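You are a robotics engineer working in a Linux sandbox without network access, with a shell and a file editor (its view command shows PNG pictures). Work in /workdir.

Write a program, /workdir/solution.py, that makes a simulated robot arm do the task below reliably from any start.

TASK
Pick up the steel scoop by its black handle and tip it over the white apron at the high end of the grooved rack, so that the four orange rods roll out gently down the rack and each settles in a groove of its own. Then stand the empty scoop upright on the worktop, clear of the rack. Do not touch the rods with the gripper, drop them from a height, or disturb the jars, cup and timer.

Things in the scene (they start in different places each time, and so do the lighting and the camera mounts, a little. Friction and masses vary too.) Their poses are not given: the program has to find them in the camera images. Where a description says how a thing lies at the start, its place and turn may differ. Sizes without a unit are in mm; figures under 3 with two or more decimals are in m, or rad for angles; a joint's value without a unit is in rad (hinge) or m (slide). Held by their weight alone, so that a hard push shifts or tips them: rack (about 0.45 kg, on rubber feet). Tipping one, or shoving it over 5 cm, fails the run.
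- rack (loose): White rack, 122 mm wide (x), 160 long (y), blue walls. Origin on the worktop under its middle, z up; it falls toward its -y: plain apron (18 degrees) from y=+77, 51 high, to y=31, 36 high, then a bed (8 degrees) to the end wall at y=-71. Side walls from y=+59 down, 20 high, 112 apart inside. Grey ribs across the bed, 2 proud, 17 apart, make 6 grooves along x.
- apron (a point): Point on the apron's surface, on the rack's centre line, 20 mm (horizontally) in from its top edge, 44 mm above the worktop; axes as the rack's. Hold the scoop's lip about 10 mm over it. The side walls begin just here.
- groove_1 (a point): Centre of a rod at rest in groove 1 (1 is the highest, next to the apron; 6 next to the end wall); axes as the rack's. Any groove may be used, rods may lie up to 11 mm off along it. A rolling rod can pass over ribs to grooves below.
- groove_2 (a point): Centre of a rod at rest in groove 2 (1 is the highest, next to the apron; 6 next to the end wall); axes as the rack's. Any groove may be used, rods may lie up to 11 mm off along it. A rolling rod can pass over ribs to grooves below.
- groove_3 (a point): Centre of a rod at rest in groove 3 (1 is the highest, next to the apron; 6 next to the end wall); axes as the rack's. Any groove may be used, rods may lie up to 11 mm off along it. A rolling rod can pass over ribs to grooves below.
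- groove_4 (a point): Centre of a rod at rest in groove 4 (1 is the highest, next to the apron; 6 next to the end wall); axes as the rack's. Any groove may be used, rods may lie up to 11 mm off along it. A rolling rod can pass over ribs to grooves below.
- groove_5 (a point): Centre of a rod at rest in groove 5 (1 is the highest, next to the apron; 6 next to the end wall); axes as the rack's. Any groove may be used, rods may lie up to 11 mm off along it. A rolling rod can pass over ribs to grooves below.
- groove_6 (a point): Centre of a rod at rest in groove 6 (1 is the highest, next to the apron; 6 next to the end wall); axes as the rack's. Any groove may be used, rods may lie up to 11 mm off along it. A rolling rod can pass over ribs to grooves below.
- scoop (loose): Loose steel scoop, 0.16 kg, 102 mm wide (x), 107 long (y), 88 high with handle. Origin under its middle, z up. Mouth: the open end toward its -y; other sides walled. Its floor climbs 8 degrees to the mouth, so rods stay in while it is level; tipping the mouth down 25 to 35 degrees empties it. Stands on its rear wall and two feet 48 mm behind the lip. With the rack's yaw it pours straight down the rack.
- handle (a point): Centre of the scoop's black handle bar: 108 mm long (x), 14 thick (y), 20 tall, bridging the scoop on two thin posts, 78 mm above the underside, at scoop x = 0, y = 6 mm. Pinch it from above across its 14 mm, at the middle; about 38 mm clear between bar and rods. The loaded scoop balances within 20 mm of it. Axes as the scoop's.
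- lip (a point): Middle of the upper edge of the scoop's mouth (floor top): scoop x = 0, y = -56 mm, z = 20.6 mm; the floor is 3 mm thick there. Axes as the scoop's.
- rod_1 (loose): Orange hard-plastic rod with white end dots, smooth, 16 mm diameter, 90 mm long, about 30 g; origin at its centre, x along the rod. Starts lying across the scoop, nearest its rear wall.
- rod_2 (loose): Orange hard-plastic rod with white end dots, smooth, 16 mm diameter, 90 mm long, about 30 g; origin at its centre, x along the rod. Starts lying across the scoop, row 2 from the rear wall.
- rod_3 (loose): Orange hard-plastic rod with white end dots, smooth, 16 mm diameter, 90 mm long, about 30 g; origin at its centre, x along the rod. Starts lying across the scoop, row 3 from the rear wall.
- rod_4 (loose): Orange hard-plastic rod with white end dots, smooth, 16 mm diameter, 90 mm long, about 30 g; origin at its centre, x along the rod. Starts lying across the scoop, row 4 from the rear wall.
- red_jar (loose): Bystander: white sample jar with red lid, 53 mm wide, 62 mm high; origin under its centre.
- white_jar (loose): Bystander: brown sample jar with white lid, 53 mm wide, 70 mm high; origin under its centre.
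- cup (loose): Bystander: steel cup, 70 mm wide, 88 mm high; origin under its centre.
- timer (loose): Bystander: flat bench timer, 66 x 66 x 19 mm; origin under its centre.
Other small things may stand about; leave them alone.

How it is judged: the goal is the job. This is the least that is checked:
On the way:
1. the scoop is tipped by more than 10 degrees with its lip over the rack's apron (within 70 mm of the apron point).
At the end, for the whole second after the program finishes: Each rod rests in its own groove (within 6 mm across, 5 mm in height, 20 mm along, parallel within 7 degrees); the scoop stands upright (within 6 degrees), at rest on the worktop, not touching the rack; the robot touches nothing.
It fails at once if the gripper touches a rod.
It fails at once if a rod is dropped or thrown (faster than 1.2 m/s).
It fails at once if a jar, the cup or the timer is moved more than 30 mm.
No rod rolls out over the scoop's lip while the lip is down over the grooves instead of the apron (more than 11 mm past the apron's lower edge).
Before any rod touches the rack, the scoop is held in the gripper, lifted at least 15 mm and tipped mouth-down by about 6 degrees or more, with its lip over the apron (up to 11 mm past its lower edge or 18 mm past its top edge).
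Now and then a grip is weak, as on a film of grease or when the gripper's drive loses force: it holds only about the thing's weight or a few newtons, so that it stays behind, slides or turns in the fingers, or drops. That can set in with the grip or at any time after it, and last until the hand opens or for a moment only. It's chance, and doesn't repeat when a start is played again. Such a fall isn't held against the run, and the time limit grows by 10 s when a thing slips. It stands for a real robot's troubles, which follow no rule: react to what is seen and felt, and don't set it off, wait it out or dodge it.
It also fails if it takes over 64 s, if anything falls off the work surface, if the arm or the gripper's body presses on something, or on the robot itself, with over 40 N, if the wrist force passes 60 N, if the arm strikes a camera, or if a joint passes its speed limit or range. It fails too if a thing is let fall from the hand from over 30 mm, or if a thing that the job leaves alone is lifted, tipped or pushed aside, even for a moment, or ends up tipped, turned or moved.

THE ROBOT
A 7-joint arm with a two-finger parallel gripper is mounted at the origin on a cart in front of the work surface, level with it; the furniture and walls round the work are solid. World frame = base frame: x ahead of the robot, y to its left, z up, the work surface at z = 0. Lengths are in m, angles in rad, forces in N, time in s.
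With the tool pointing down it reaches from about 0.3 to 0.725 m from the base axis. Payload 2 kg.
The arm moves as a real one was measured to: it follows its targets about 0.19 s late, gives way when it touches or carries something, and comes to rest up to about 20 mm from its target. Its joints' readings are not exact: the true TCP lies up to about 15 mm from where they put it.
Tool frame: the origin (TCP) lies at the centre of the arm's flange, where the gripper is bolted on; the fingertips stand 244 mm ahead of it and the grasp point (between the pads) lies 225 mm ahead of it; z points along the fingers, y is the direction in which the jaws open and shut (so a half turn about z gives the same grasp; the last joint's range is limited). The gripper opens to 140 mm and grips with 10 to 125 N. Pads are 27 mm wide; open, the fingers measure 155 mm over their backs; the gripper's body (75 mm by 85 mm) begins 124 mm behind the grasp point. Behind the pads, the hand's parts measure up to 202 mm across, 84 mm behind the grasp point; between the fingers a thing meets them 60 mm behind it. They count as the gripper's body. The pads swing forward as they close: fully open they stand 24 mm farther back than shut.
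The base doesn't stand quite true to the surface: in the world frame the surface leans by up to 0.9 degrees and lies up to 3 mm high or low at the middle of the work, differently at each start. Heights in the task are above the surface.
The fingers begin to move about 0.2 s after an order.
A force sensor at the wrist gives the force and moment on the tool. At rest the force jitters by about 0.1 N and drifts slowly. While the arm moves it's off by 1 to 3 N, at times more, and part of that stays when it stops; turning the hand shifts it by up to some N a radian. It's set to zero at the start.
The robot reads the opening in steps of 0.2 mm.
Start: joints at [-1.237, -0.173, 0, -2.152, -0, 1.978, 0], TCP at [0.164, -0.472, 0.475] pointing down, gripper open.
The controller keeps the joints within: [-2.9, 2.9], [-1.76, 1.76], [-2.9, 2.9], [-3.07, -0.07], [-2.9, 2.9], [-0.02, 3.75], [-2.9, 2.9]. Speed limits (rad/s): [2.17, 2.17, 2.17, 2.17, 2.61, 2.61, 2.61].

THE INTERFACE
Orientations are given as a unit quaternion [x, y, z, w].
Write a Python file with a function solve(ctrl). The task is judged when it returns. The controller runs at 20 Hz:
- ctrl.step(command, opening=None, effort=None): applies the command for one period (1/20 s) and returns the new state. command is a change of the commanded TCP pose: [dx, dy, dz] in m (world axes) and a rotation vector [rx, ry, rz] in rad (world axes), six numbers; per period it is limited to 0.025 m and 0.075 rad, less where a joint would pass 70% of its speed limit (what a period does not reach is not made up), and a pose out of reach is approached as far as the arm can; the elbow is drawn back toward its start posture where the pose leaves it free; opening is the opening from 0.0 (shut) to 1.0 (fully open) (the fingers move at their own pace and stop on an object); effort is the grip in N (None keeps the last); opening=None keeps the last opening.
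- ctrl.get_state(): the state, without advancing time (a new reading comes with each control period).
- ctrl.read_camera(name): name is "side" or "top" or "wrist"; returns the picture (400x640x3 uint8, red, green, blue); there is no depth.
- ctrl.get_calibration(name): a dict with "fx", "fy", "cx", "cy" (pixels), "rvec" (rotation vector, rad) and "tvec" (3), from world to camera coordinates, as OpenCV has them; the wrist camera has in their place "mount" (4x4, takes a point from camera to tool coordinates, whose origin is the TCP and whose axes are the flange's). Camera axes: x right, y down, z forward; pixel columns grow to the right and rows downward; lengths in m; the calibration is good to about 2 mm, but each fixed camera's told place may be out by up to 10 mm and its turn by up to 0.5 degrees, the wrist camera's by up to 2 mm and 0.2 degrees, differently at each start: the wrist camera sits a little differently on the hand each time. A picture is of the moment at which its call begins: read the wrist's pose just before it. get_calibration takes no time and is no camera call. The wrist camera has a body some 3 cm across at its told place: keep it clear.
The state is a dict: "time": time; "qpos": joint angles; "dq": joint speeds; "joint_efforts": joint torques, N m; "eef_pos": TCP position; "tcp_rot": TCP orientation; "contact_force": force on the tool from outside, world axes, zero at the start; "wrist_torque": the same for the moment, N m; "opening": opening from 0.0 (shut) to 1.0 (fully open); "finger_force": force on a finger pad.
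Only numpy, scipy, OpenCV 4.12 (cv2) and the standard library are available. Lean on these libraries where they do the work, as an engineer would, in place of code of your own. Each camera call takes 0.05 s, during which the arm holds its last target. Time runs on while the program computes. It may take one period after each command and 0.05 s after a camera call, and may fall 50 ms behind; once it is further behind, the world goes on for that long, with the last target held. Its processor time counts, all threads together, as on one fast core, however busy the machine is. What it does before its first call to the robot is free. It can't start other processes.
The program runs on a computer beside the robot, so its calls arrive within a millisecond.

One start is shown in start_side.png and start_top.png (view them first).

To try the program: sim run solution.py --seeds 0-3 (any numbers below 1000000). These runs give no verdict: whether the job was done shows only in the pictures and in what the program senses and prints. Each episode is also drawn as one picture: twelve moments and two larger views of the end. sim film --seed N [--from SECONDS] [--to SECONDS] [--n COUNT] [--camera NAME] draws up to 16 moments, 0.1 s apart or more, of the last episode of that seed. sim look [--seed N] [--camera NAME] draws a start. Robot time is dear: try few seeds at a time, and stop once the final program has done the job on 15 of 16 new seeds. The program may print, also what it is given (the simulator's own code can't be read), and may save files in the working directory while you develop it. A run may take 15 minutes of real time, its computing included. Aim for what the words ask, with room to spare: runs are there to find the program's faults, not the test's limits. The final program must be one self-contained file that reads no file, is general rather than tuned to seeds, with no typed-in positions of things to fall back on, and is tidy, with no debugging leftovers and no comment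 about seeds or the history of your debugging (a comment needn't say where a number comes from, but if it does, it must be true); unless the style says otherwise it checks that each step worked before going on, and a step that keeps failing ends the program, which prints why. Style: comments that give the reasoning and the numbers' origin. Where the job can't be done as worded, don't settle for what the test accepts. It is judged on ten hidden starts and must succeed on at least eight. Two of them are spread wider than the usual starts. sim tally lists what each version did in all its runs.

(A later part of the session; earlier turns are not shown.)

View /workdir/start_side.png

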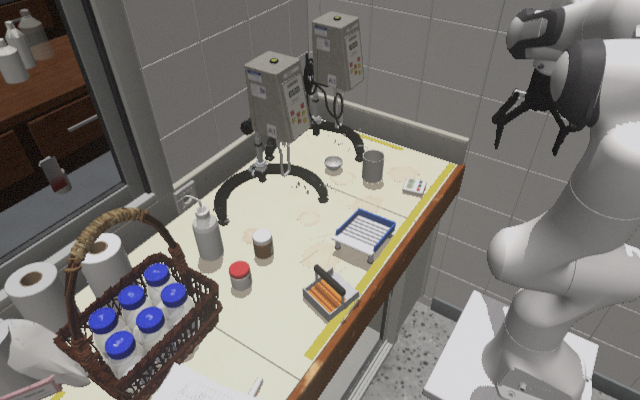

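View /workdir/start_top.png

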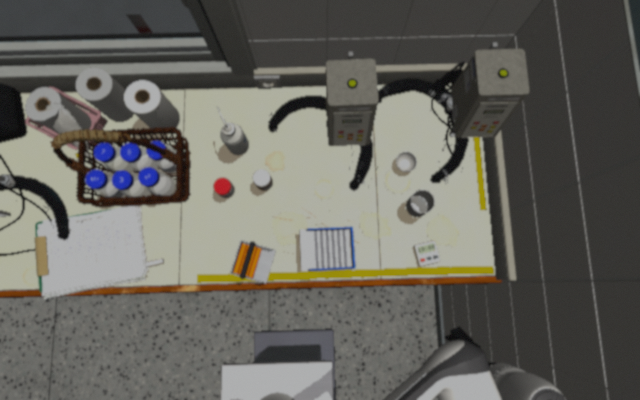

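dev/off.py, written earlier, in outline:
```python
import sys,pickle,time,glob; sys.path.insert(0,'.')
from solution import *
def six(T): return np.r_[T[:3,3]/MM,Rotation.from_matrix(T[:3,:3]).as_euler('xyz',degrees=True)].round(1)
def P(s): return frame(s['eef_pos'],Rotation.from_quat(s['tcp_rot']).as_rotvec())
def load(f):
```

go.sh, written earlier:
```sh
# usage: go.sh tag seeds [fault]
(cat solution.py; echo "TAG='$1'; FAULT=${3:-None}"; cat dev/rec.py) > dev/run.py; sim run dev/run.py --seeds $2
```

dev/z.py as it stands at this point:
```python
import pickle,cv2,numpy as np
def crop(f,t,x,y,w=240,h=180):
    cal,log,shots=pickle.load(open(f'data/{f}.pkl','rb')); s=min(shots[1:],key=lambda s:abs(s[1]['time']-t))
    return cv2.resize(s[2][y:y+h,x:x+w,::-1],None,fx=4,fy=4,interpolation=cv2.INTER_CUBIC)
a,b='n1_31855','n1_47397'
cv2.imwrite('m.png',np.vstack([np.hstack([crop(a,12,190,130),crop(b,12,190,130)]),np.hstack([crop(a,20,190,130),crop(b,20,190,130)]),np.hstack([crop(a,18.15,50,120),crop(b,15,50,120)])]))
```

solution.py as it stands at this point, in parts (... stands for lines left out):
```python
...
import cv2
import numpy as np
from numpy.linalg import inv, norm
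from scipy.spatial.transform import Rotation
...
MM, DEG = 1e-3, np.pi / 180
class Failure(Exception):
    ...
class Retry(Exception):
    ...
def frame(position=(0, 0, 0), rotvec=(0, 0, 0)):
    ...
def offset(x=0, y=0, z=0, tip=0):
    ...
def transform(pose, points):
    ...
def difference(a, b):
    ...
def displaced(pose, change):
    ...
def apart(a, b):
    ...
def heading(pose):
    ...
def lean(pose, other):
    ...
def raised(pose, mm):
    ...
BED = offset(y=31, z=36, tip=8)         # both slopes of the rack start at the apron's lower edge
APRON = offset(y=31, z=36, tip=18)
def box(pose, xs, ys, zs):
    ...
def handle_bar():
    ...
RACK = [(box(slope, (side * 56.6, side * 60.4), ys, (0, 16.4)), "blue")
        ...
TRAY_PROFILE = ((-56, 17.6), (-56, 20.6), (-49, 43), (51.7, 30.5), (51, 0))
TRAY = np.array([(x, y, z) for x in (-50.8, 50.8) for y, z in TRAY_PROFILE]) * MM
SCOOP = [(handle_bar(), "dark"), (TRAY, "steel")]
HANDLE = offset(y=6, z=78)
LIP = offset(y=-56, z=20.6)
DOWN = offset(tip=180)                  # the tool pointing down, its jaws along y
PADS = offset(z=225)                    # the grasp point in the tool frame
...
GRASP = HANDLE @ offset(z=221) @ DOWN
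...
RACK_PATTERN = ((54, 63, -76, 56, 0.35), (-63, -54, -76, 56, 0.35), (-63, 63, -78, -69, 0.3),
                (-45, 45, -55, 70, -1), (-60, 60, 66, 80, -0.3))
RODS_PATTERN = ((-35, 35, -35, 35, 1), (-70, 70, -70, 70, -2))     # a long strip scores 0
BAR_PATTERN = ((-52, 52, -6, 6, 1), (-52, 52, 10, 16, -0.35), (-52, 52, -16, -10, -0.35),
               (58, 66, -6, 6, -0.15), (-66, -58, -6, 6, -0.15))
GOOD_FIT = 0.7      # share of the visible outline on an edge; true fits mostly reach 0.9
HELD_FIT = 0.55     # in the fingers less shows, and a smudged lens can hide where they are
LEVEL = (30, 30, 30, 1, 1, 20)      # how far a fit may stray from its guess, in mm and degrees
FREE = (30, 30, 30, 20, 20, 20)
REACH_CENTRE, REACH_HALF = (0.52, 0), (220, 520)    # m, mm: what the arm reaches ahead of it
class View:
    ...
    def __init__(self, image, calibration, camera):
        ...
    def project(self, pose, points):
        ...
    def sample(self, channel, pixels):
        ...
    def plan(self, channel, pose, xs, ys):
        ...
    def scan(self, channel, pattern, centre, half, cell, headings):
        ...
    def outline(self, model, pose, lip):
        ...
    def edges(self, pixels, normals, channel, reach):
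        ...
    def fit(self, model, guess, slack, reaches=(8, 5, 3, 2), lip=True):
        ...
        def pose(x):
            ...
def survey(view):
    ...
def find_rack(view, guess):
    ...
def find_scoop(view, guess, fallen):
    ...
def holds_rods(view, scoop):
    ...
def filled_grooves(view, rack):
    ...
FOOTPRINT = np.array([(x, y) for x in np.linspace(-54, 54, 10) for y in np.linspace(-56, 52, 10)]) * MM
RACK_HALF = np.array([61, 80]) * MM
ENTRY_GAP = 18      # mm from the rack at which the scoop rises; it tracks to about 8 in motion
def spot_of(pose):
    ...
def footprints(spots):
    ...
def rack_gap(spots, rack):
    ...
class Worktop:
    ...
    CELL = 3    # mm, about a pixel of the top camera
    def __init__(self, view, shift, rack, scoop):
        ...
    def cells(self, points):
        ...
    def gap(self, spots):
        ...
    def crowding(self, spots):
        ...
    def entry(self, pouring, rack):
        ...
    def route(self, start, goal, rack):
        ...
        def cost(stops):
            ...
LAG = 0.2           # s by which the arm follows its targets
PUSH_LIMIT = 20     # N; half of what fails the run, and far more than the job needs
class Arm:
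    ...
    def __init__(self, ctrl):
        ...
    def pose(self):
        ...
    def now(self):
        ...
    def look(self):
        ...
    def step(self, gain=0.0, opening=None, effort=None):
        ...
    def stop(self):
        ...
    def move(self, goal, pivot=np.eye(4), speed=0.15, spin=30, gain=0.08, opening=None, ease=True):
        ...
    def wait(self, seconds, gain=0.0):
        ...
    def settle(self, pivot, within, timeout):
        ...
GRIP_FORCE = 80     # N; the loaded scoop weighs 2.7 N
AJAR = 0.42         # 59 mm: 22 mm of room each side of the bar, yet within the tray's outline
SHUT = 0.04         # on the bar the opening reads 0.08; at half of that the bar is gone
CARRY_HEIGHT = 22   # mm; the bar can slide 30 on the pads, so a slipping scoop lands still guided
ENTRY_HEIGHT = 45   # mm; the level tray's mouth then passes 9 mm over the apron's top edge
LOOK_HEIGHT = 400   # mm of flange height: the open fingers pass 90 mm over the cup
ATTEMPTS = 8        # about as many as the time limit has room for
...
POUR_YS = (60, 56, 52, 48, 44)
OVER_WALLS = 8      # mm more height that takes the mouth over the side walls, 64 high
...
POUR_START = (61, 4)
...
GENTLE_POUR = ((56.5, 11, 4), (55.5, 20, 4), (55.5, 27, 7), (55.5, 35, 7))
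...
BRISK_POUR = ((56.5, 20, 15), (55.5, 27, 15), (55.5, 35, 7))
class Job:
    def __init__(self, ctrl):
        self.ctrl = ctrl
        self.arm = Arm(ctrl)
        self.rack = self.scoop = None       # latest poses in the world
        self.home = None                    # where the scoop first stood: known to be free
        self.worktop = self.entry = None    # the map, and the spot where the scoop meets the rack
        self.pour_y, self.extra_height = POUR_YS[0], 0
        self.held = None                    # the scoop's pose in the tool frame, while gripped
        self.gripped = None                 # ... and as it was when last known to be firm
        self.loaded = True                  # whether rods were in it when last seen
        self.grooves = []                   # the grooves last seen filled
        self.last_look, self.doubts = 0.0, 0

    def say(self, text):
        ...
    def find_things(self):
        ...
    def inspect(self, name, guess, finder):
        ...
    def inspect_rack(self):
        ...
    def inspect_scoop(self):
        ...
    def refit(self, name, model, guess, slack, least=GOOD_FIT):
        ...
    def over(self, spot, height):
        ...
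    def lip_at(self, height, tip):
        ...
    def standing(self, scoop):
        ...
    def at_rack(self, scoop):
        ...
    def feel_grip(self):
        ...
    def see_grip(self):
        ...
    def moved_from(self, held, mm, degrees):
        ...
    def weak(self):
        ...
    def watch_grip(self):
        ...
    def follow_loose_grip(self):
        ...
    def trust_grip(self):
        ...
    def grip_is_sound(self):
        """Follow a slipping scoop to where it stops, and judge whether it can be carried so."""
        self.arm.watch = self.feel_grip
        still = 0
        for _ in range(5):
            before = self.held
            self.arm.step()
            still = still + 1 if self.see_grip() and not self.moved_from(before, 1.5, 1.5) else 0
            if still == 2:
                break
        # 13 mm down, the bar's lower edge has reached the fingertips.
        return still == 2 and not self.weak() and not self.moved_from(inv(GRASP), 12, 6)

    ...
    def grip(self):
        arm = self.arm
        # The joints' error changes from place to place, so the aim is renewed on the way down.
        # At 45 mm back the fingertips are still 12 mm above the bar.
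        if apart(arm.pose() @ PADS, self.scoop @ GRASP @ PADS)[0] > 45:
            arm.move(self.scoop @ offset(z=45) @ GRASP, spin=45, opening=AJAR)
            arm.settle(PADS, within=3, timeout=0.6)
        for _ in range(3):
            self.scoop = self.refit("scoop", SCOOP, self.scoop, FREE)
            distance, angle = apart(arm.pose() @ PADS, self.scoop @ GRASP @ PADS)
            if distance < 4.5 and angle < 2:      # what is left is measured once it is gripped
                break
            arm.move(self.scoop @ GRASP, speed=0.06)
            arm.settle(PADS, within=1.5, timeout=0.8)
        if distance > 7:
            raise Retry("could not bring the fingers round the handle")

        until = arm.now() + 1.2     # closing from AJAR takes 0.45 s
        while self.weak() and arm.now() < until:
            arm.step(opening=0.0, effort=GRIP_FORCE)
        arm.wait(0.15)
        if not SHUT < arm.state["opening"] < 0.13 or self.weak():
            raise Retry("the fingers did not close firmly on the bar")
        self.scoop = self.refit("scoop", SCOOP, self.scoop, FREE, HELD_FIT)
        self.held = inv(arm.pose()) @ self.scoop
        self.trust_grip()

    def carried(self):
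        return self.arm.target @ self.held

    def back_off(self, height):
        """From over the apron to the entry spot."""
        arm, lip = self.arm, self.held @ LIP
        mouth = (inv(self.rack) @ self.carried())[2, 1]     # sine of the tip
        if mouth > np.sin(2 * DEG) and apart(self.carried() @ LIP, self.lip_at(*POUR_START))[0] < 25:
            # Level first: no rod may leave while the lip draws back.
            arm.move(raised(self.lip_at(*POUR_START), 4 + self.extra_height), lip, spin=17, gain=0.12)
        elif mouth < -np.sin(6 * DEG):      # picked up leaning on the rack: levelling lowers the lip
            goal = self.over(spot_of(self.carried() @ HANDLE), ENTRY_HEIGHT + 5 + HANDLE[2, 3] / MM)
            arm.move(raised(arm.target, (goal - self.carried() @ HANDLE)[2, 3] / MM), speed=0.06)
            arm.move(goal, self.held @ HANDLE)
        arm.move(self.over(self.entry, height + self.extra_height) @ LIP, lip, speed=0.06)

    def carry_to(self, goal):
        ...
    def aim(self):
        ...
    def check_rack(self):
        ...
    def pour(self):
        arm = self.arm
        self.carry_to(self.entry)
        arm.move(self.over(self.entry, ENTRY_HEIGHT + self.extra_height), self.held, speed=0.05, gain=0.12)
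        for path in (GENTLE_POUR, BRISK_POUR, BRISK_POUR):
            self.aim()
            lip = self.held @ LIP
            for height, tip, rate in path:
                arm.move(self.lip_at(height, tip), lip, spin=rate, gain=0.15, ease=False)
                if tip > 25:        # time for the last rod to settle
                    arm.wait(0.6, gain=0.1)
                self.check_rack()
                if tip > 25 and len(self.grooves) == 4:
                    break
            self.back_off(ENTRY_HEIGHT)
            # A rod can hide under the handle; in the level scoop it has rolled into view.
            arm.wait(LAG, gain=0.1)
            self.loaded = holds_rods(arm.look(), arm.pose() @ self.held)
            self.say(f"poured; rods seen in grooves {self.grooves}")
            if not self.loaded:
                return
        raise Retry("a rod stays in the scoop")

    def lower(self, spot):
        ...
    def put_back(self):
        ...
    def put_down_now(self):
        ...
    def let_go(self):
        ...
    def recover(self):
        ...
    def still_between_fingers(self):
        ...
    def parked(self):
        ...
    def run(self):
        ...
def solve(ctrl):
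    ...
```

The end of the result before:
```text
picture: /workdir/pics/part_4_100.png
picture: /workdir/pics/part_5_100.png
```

```bash
cd /workdir; sim film --seed 100 --from 43.3 --to 45.4 --n 16 --camera wrist; bash dev/go.sh g 100
```

View /workdir/pics/part_5_100.png

View /workdir/pics/part_6_100.png

```text
picture: /workdir/pics/part_6_100.png
seed 100: ran (35.1 s, 0.4 s of it while the program computed)
  peaks (forces smoothed over 0.04 s; joint_speed as a share of its limit): {'wrist_N': 3.36, 'joint_speed': 0.27}
  printed:
     25.6 s: poured; rods seen in grooves [3, 4, 5, 6]
     33.6 s: done: rods in grooves [3, 4, 5, 6], the scoop upright and clear of the rack
    entry [ 4.  98.1] min gap 54.77384
    saved g_17863 inspect_scoop@2.4 grip@5.5 pour@9.5 carry_to@9.5 aim@14.4 back_off@23.3 put_back@25.6 carry_to@25.6 let_go@31.5 inspect_scoop@32.5
    min fit rack 0.83 scoop 0.86
seed 100 drawn, picture: /workdir/pics/film_25_100.png
1 run
```

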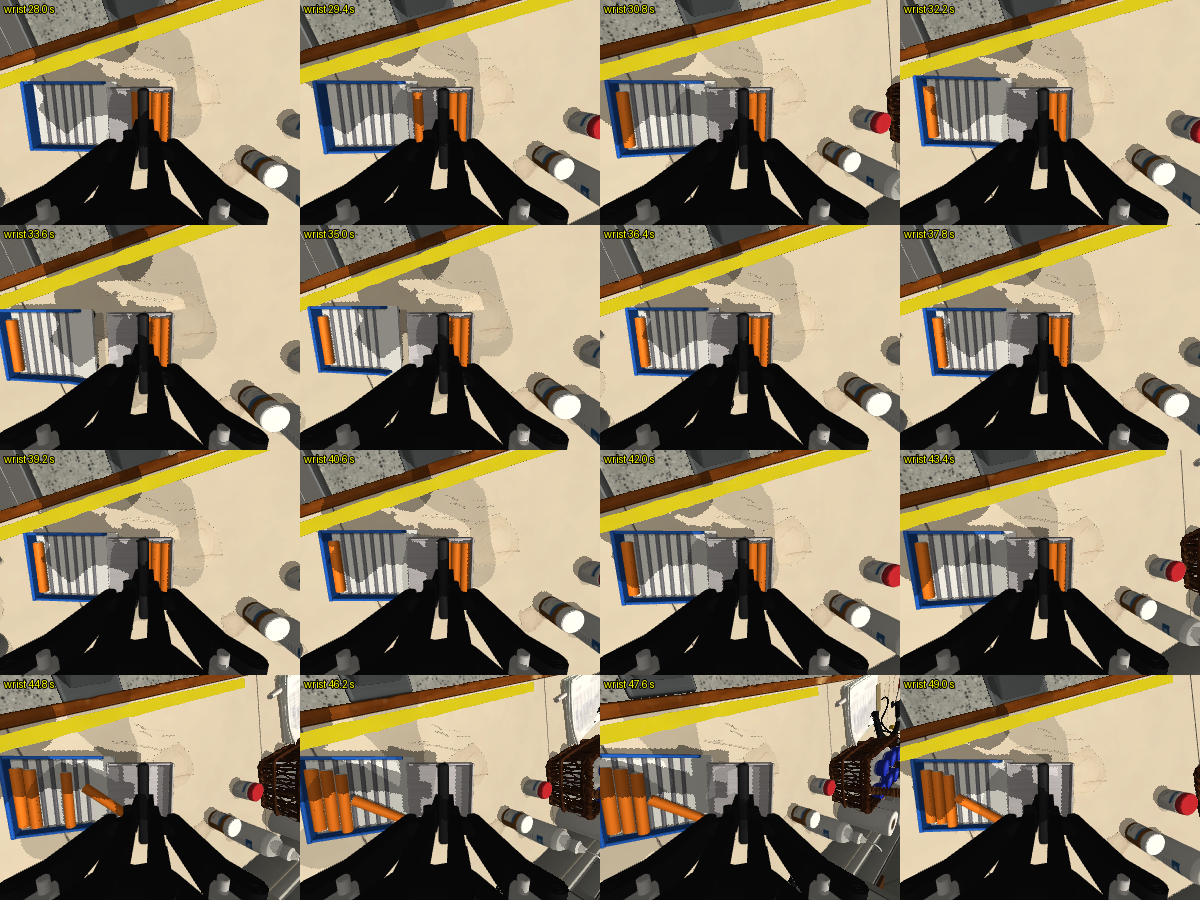

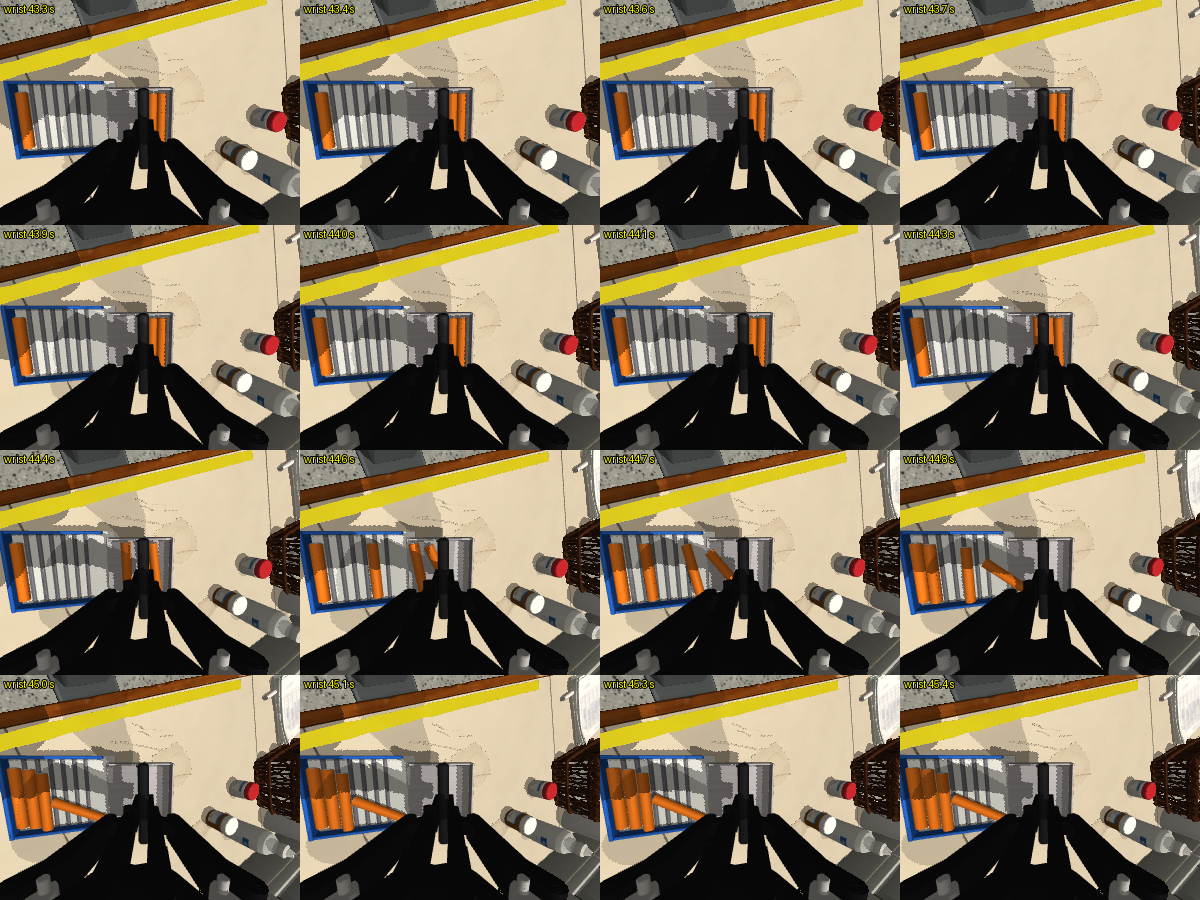

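```bash
cd /workdir; cat > dev/rel.sh <<'E'
rm -f l2.txt
for p in "$@"; do s=${p%:*}; t=${p#*:}; a=$(python3 -c "print(round($t-4.25,1))"); b=$(python3 -c "print(round($t-3.15,1))"); sim film --seed $s --from $a --to $b --n 12 --camera wrist | awk '{print $2}' >> l2.txt; done
python3 -c "
import cv2,numpy as np
R=[]
for f in open('l2.txt'):
    i=cv2.imread(f.strip()); T=[i[r*225+65:r*225+165,c*300+10:c*300+175] for r in range(i.shape[0]//225) for c in range(4)][:12]; T+=[T[0]*0]*(12-len(T)); R.append(np.hstack(T))
cv2.imwrite('m.png',np.vstack(R))"
E
bash dev/rel.sh 100:25.6 101:24.7 102:26.1 103:23.7 22:25.4 23:27.1 24:23.0 25:29.6 26:30.7 27:36.7 28:46.4 13:24.9 21:34.1
```

View /workdir/m.png

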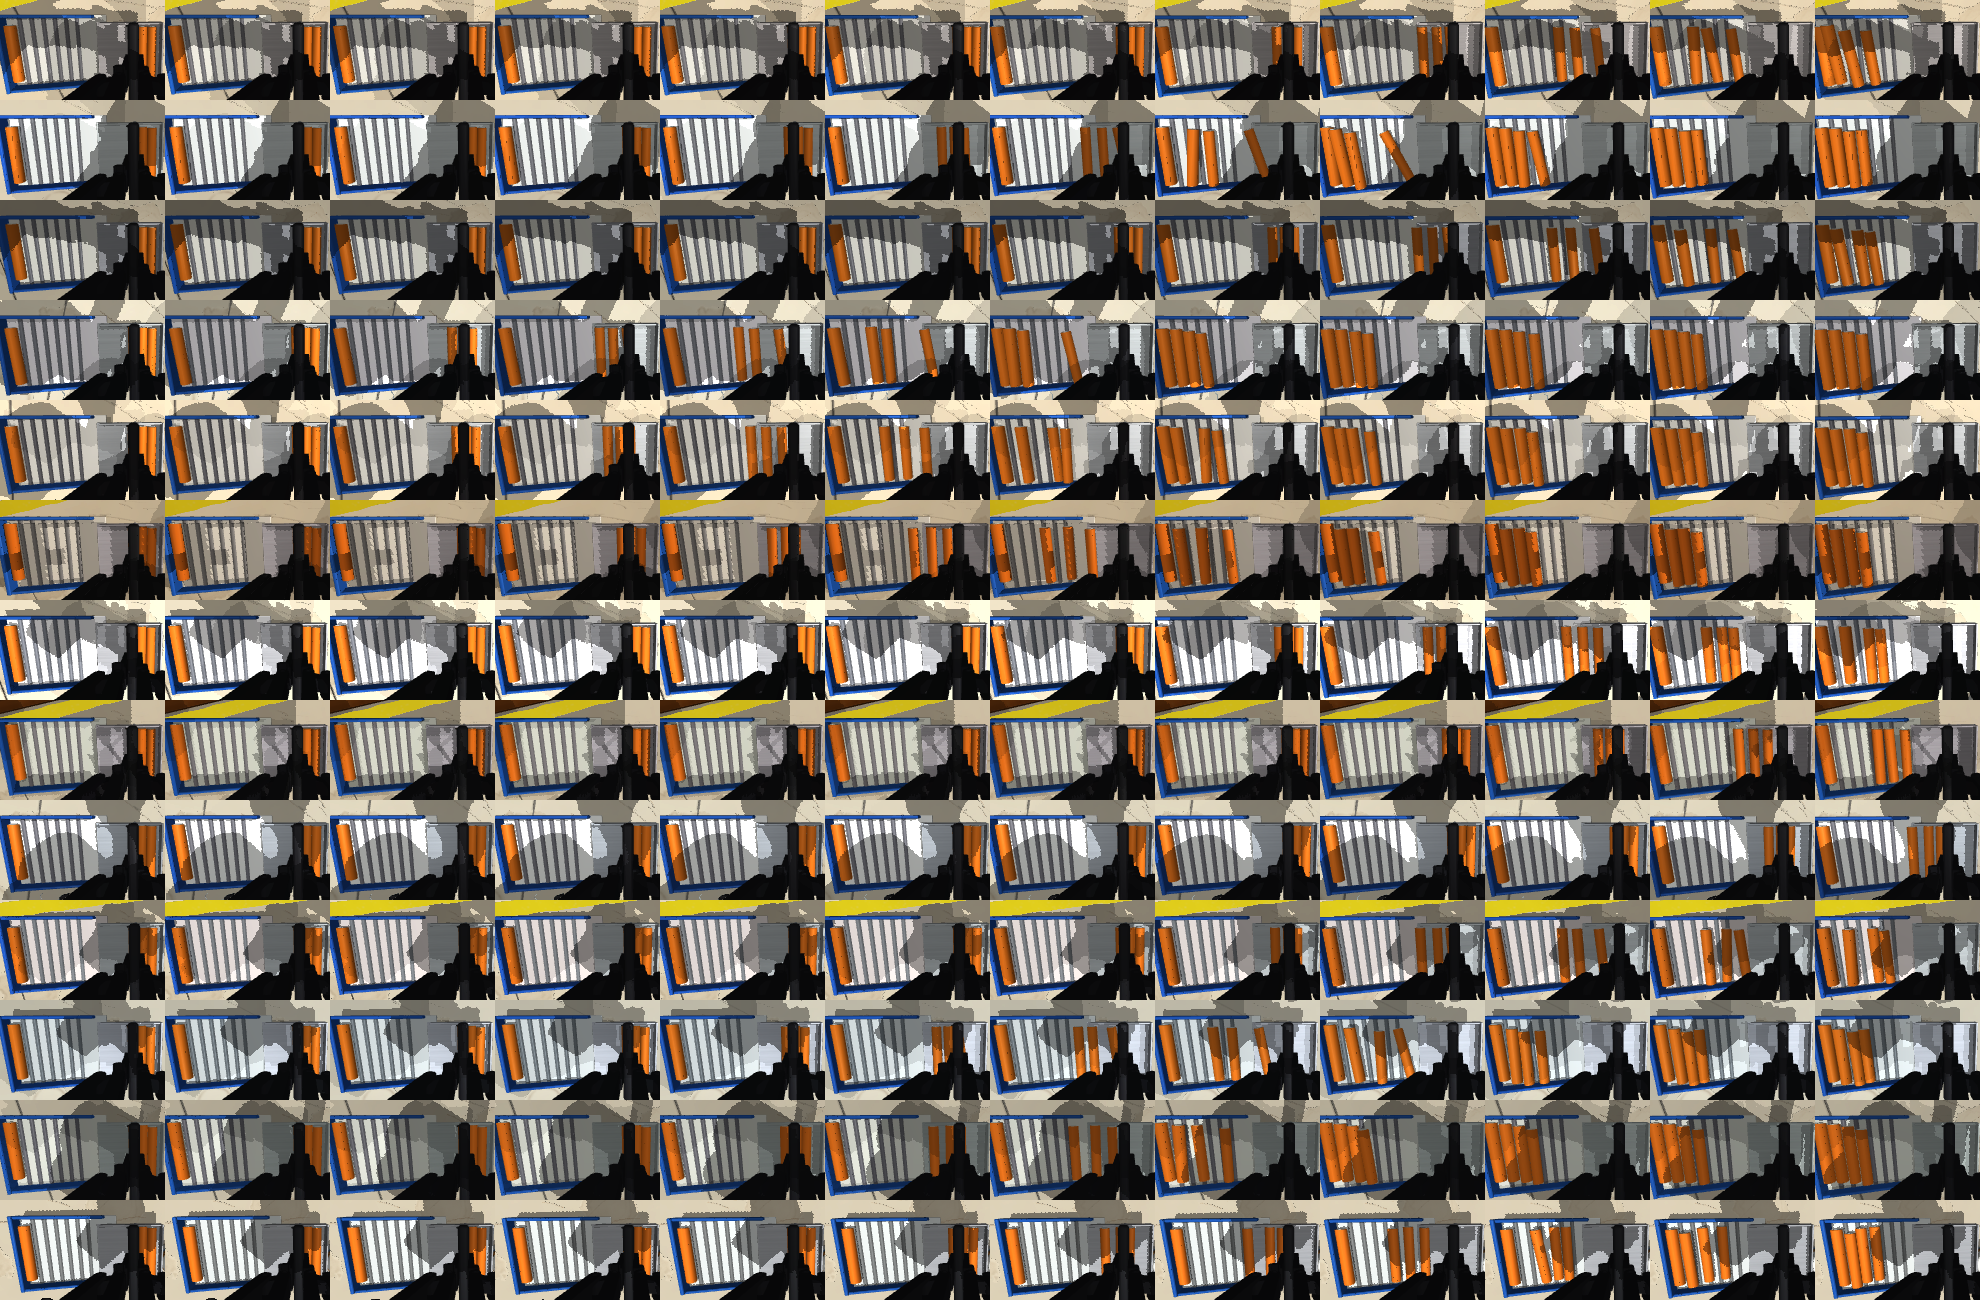

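```bash
cd /workdir; cat > dev/rods.py <<'E'
import sys; sys.path.insert(0,'dev')
from off import *
def ends(v,S):
    out=[]
    for y,z in((-10,22),(24,17.5),(39,15.3)):
        xs=np.arange(-52,-30,.25); p=v.plan('orange',S@offset(z=z+7),xs,np.arange(y-2,y+2.1,1)).mean(0)
        out.append(round(-30-p.sum()*.25+45,1) if p.max()>.9 else None)
    return out
for seed,f in((100,'g_17863'),(22,'d_58207'),(23,'d_90493'),(24,'d_31306'),(25,'d_82275'),(26,'f_48286'),(27,'f_87470'),(28,'f_50890'),(13,'c_28011'),(21,'e_71155')):
    cal,log,shots=load(f); tr,F=pickle.load(open(f'data/{f}.pkl','rb'))[3:]
    Fs=[x for x in F if x[1]==2 and x[2]>.8]; home=Fs[1][3]
    tip=[Rotation.from_matrix((inv(home)@x[3])[:3,:3]).as_euler('xyz',degrees=True) for x in Fs]
    kmax=int(np.argmax([t[0] for t in tip])); k5=max(k for k in range(kmax) if tip[k][0]<6); k16=max(k for k in range(kmax) if tip[k][0]<17)
    print(seed,[ (ends(V(cal,shots[Fs[k][0]]),Fs[k][3]),round(tip[k][1],1)) for k in(1,k5,k16)])
E
python3 dev/rods.py | sed 's/np.float[0-9]*//g'; python3 - <<'E'
import sys; sys.path.insert(0,'/workdir/dev'); sys.path.insert(0,'/workdir')
import os; os.chdir('/workdir')
from off import *
cal,log,shots=load('d_58207'); a=shots[-1][2][75:200,225:345]
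cal,log,shots=load('d_31306'); b=shots[-1][2][100:225,255:375]
cal,log,shots=load('b_90493'); c=shots[-2][2][90:215,280:400]
cv2.imwrite('m.png',cv2.resize(np.hstack([a,b,c])[:,:,::-1],None,fx=5,fy=5,interpolation=cv2.INTER_CUBIC))
E
```

View /workdir/m.png

```text
100 [([(2.0), (0.1), (1.1)], (0.0)), ([(2.2), (0.7), (1.4)], (0.6)), ([None, (1.0), (3.0)], (0.5))]
22 [([(1.2), (0.6), (1.8)], (0.0)), ([(1.7), (0.4), (1.5)], (0.8)), ([None, (0.3), (2.5)], (0.1))]
23 [([(-1.8), (-1.9), (0.5)], (0.0)), ([(-1.9), (-1.6), (1.3)], (0.5)), ([None, (-1.3), (2.0)], (0.3))]
24 [([(1.7), (-0.5), (0.9)], (0.0)), ([(1.7), (-0.7), (1.2)], (-0.1)), ([None, (-0.5), (1.5)], (-0.0))]
25 [([(-0.9), (-0.2), (1.0)], (0.0)), ([(-0.6), (-0.2), (1.1)], (0.1)), ([None, (-0.6), (2.2)], (0.2))]
26 [([(-1.9), (-1.1), (-0.8)], (0.0)), ([(-2.2), (-1.8), (0.1)], (0.5)), ([None, (-1.6), (1.1)], (0.3))]
27 [([(0.9), (1.5), (-0.2)], (0.0)), ([(-0.2), (2.0), (2.2)], (0.0)), ([None, (1.7), None], (0.6))]
28 [([(-0.8), (1.8), (-1.5)], (0.0)), ([None, (0.2), (3.2)], (0.4)), ([None, (0.6), None], (0.8))]
13 [([(-1.0), (-1.3), (2.1)], (0.0)), ([(-0.6), (-1.1), (2.1)], (0.6)), ([None, (-1.3), (2.9)], (0.5))]
21 [([(-0.4), (-2.2), (0.2)], (0.0)), ([(-0.6), (-1.9), (0.5)], (0.5)), ([None, (-2.0), (0.5)], (-0.0))]
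```

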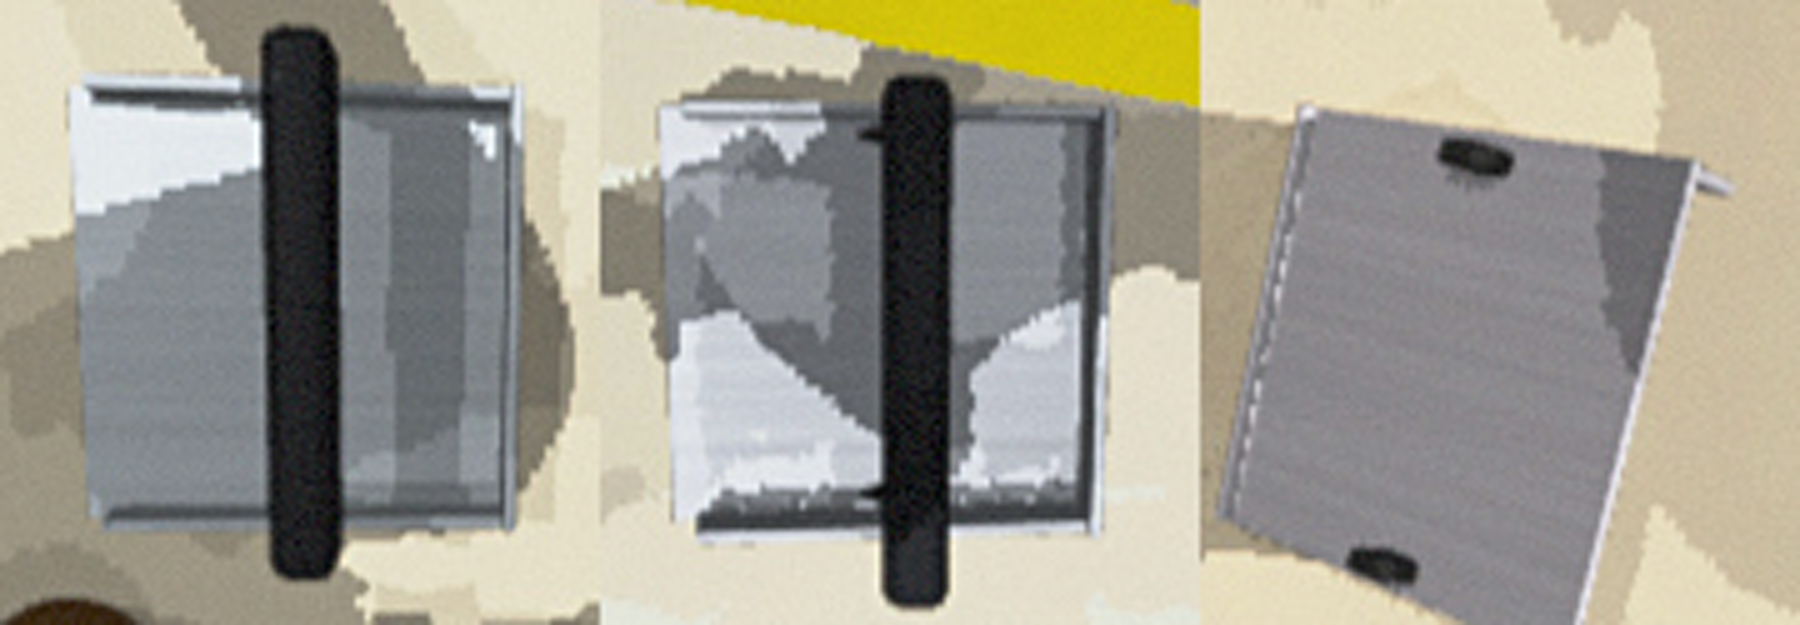

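```bash
cd /workdir; python3 - <<'E'
s=open('solution.py').read()
def rep(a,b):
    global s
    assert s.count(a)==1,(s.count(a),a)
    s=s.replace(a,b)
rep('''        self.loaded = True                  #''','''        self.slid = False                   # whether it has already slid during this hold
        self.loaded = True                  #''')
rep('''        self.held = inv(arm.pose()) @ self.scoop
        self.trust_grip()''','''        self.held, self.slid = inv(arm.pose()) @ self.scoop, False
        self.trust_grip()''')
rep('''        # 13 mm down, the bar's lower edge has reached the fingertips.
        return still == 2 and not self.weak() and not self.moved_from(inv(GRASP), 12, 6)''','''        # A hold that slides twice is slippery, whatever its force. And 13 mm down, the bar's
        # lower edge has reached the fingertips.
        again, self.slid = self.slid, True
        return still == 2 and not (again or self.weak() or self.moved_from(inv(GRASP), 12, 6))''')
rep('''    def back_off(self, height):''','''    def over_apron(self):
        return apart(self.carried() @ LIP, self.lip_at(*POUR_START))[0] < 15

    def level_off(self):
        """Tip back, with the lip where it is and a little higher, until no rod can leave."""
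        goal = raised(self.lip_at(*POUR_START), 4 + self.extra_height)
        self.arm.move(goal, self.held @ LIP, spin=17, gain=0.12)

    def back_off(self, height):''')
i=s.index("        mouth = (inv"); j=s.index("            goal = self.over(spot_of(self.carried() @ HANDLE)")
s=s[:i]+'''        tip = np.arcsin((inv(self.rack) @ self.carried())[2, 1]) / DEG
        if tip < -6:        # picked up leaning on the rack: levelling lowers the lip, so rise first
'''+s[j:]
rep('''            arm.move(goal, self.held @ HANDLE)
''','''            arm.move(goal, self.held @ HANDLE)
        elif tip > 6 or self.over_apron():
            self.level_off()
''')
rep('''        self.carry_to(self.entry)
        arm.move(self.over(self.entry, ENTRY_HEIGHT + self.extra_height), self.held, speed=0.05, gain=0.12)
''','''        if self.slid and self.over_apron():     # a slide broke off the pour: begin again from here
            self.level_off()
        else:
            self.carry_to(self.entry)
            entering = self.over(self.entry, ENTRY_HEIGHT + self.extra_height)
            arm.move(entering, self.held, speed=0.05, gain=0.12)
''')
rep('''[0] < 15

    def level_off''','''[0] < 20

    def level_off''')
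open('solution.py','w').write(s)
E
sim run solution.py --seeds 200-203
```

```text
seed 200: ran (37.18 s, 1.03 s of it while the program computed)
  peaks (forces smoothed over 0.04 s; joint_speed as a share of its limit): {'wrist_N': 3.5, 'joint_speed': 0.3}
  printed:
     29.7 s: poured; rods seen in grooves [3, 4, 5, 6]
     35.9 s: done: rods in grooves [3, 4, 5, 6], the scoop upright and clear of the rack
seed 201: ran (34.05 s, 0.55 s of it while the program computed)
  peaks (forces smoothed over 0.04 s; joint_speed as a share of its limit): {'wrist_N': 4.24, 'joint_speed': 0.38}
  printed:
     25.6 s: poured; rods seen in grooves [3, 4, 5, 6]
     32.8 s: done: rods in grooves [3, 4, 5, 6], the scoop upright and clear of the rack
seed 202: ran (36.11 s, 0.31 s of it while the program computed)
  peaks (forces smoothed over 0.04 s; joint_speed as a share of its limit): {'wrist_N': 3.7, 'joint_speed': 0.35}
  printed:
     26.7 s: poured; rods seen in grooves [4, 5, 6]
     34.8 s: giving up: the scoop is empty and parked, but only grooves [4, 5, 6] hold a rod
seed 203: ran (29.93 s, 0.68 s of it while the program computed)
  peaks (forces smoothed over 0.04 s; joint_speed as a share of its limit): {'wrist_N': 4.62, 'joint_speed': 0.35}
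  printed:
     23.1 s: poured; rods seen in grooves [3, 4, 5, 6]
     28.6 s: done: rods in grooves [3, 4, 5, 6], the scoop upright and clear of the rack
seed 200 drawn, picture: /workdir/pics/film_29_200.png
seed 201 drawn, picture: /workdir/pics/film_29_201.png
seed 202 drawn, picture: /workdir/pics/film_29_202.png
seed 203 drawn, picture: /workdir/pics/film_29_203.png
4 run
```

```bash
cd /workdir; sim film --seed 202 --from 20.4 --to 22.4 --n 16 --camera wrist
```

View /workdir/pics/film_29_202.png

```text
picture: /workdir/pics/part_20_202.png
```

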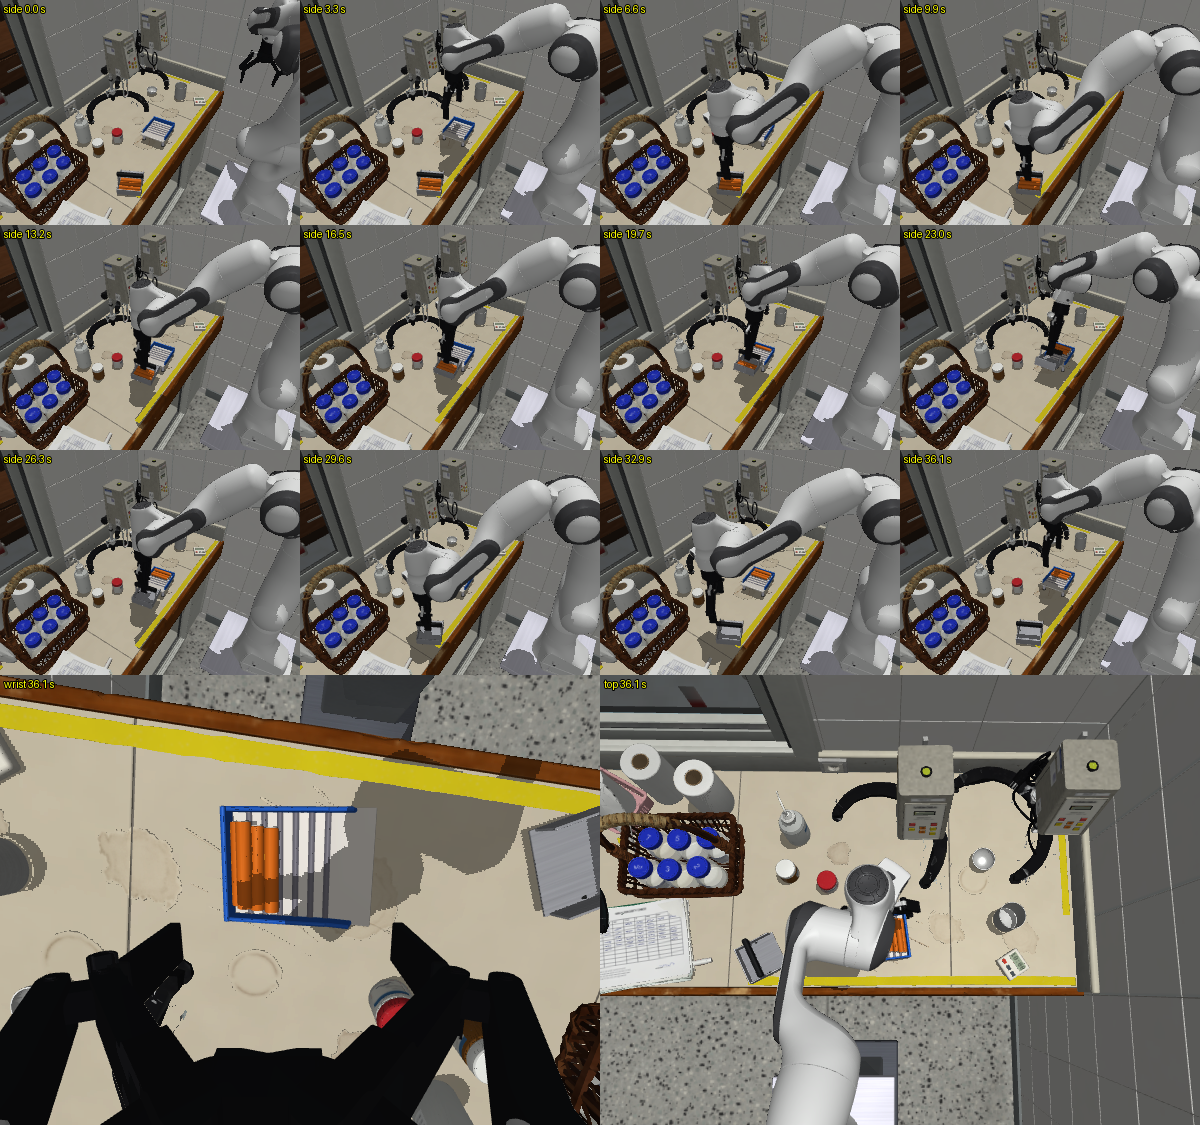

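View /workdir/pics/part_20_202.png

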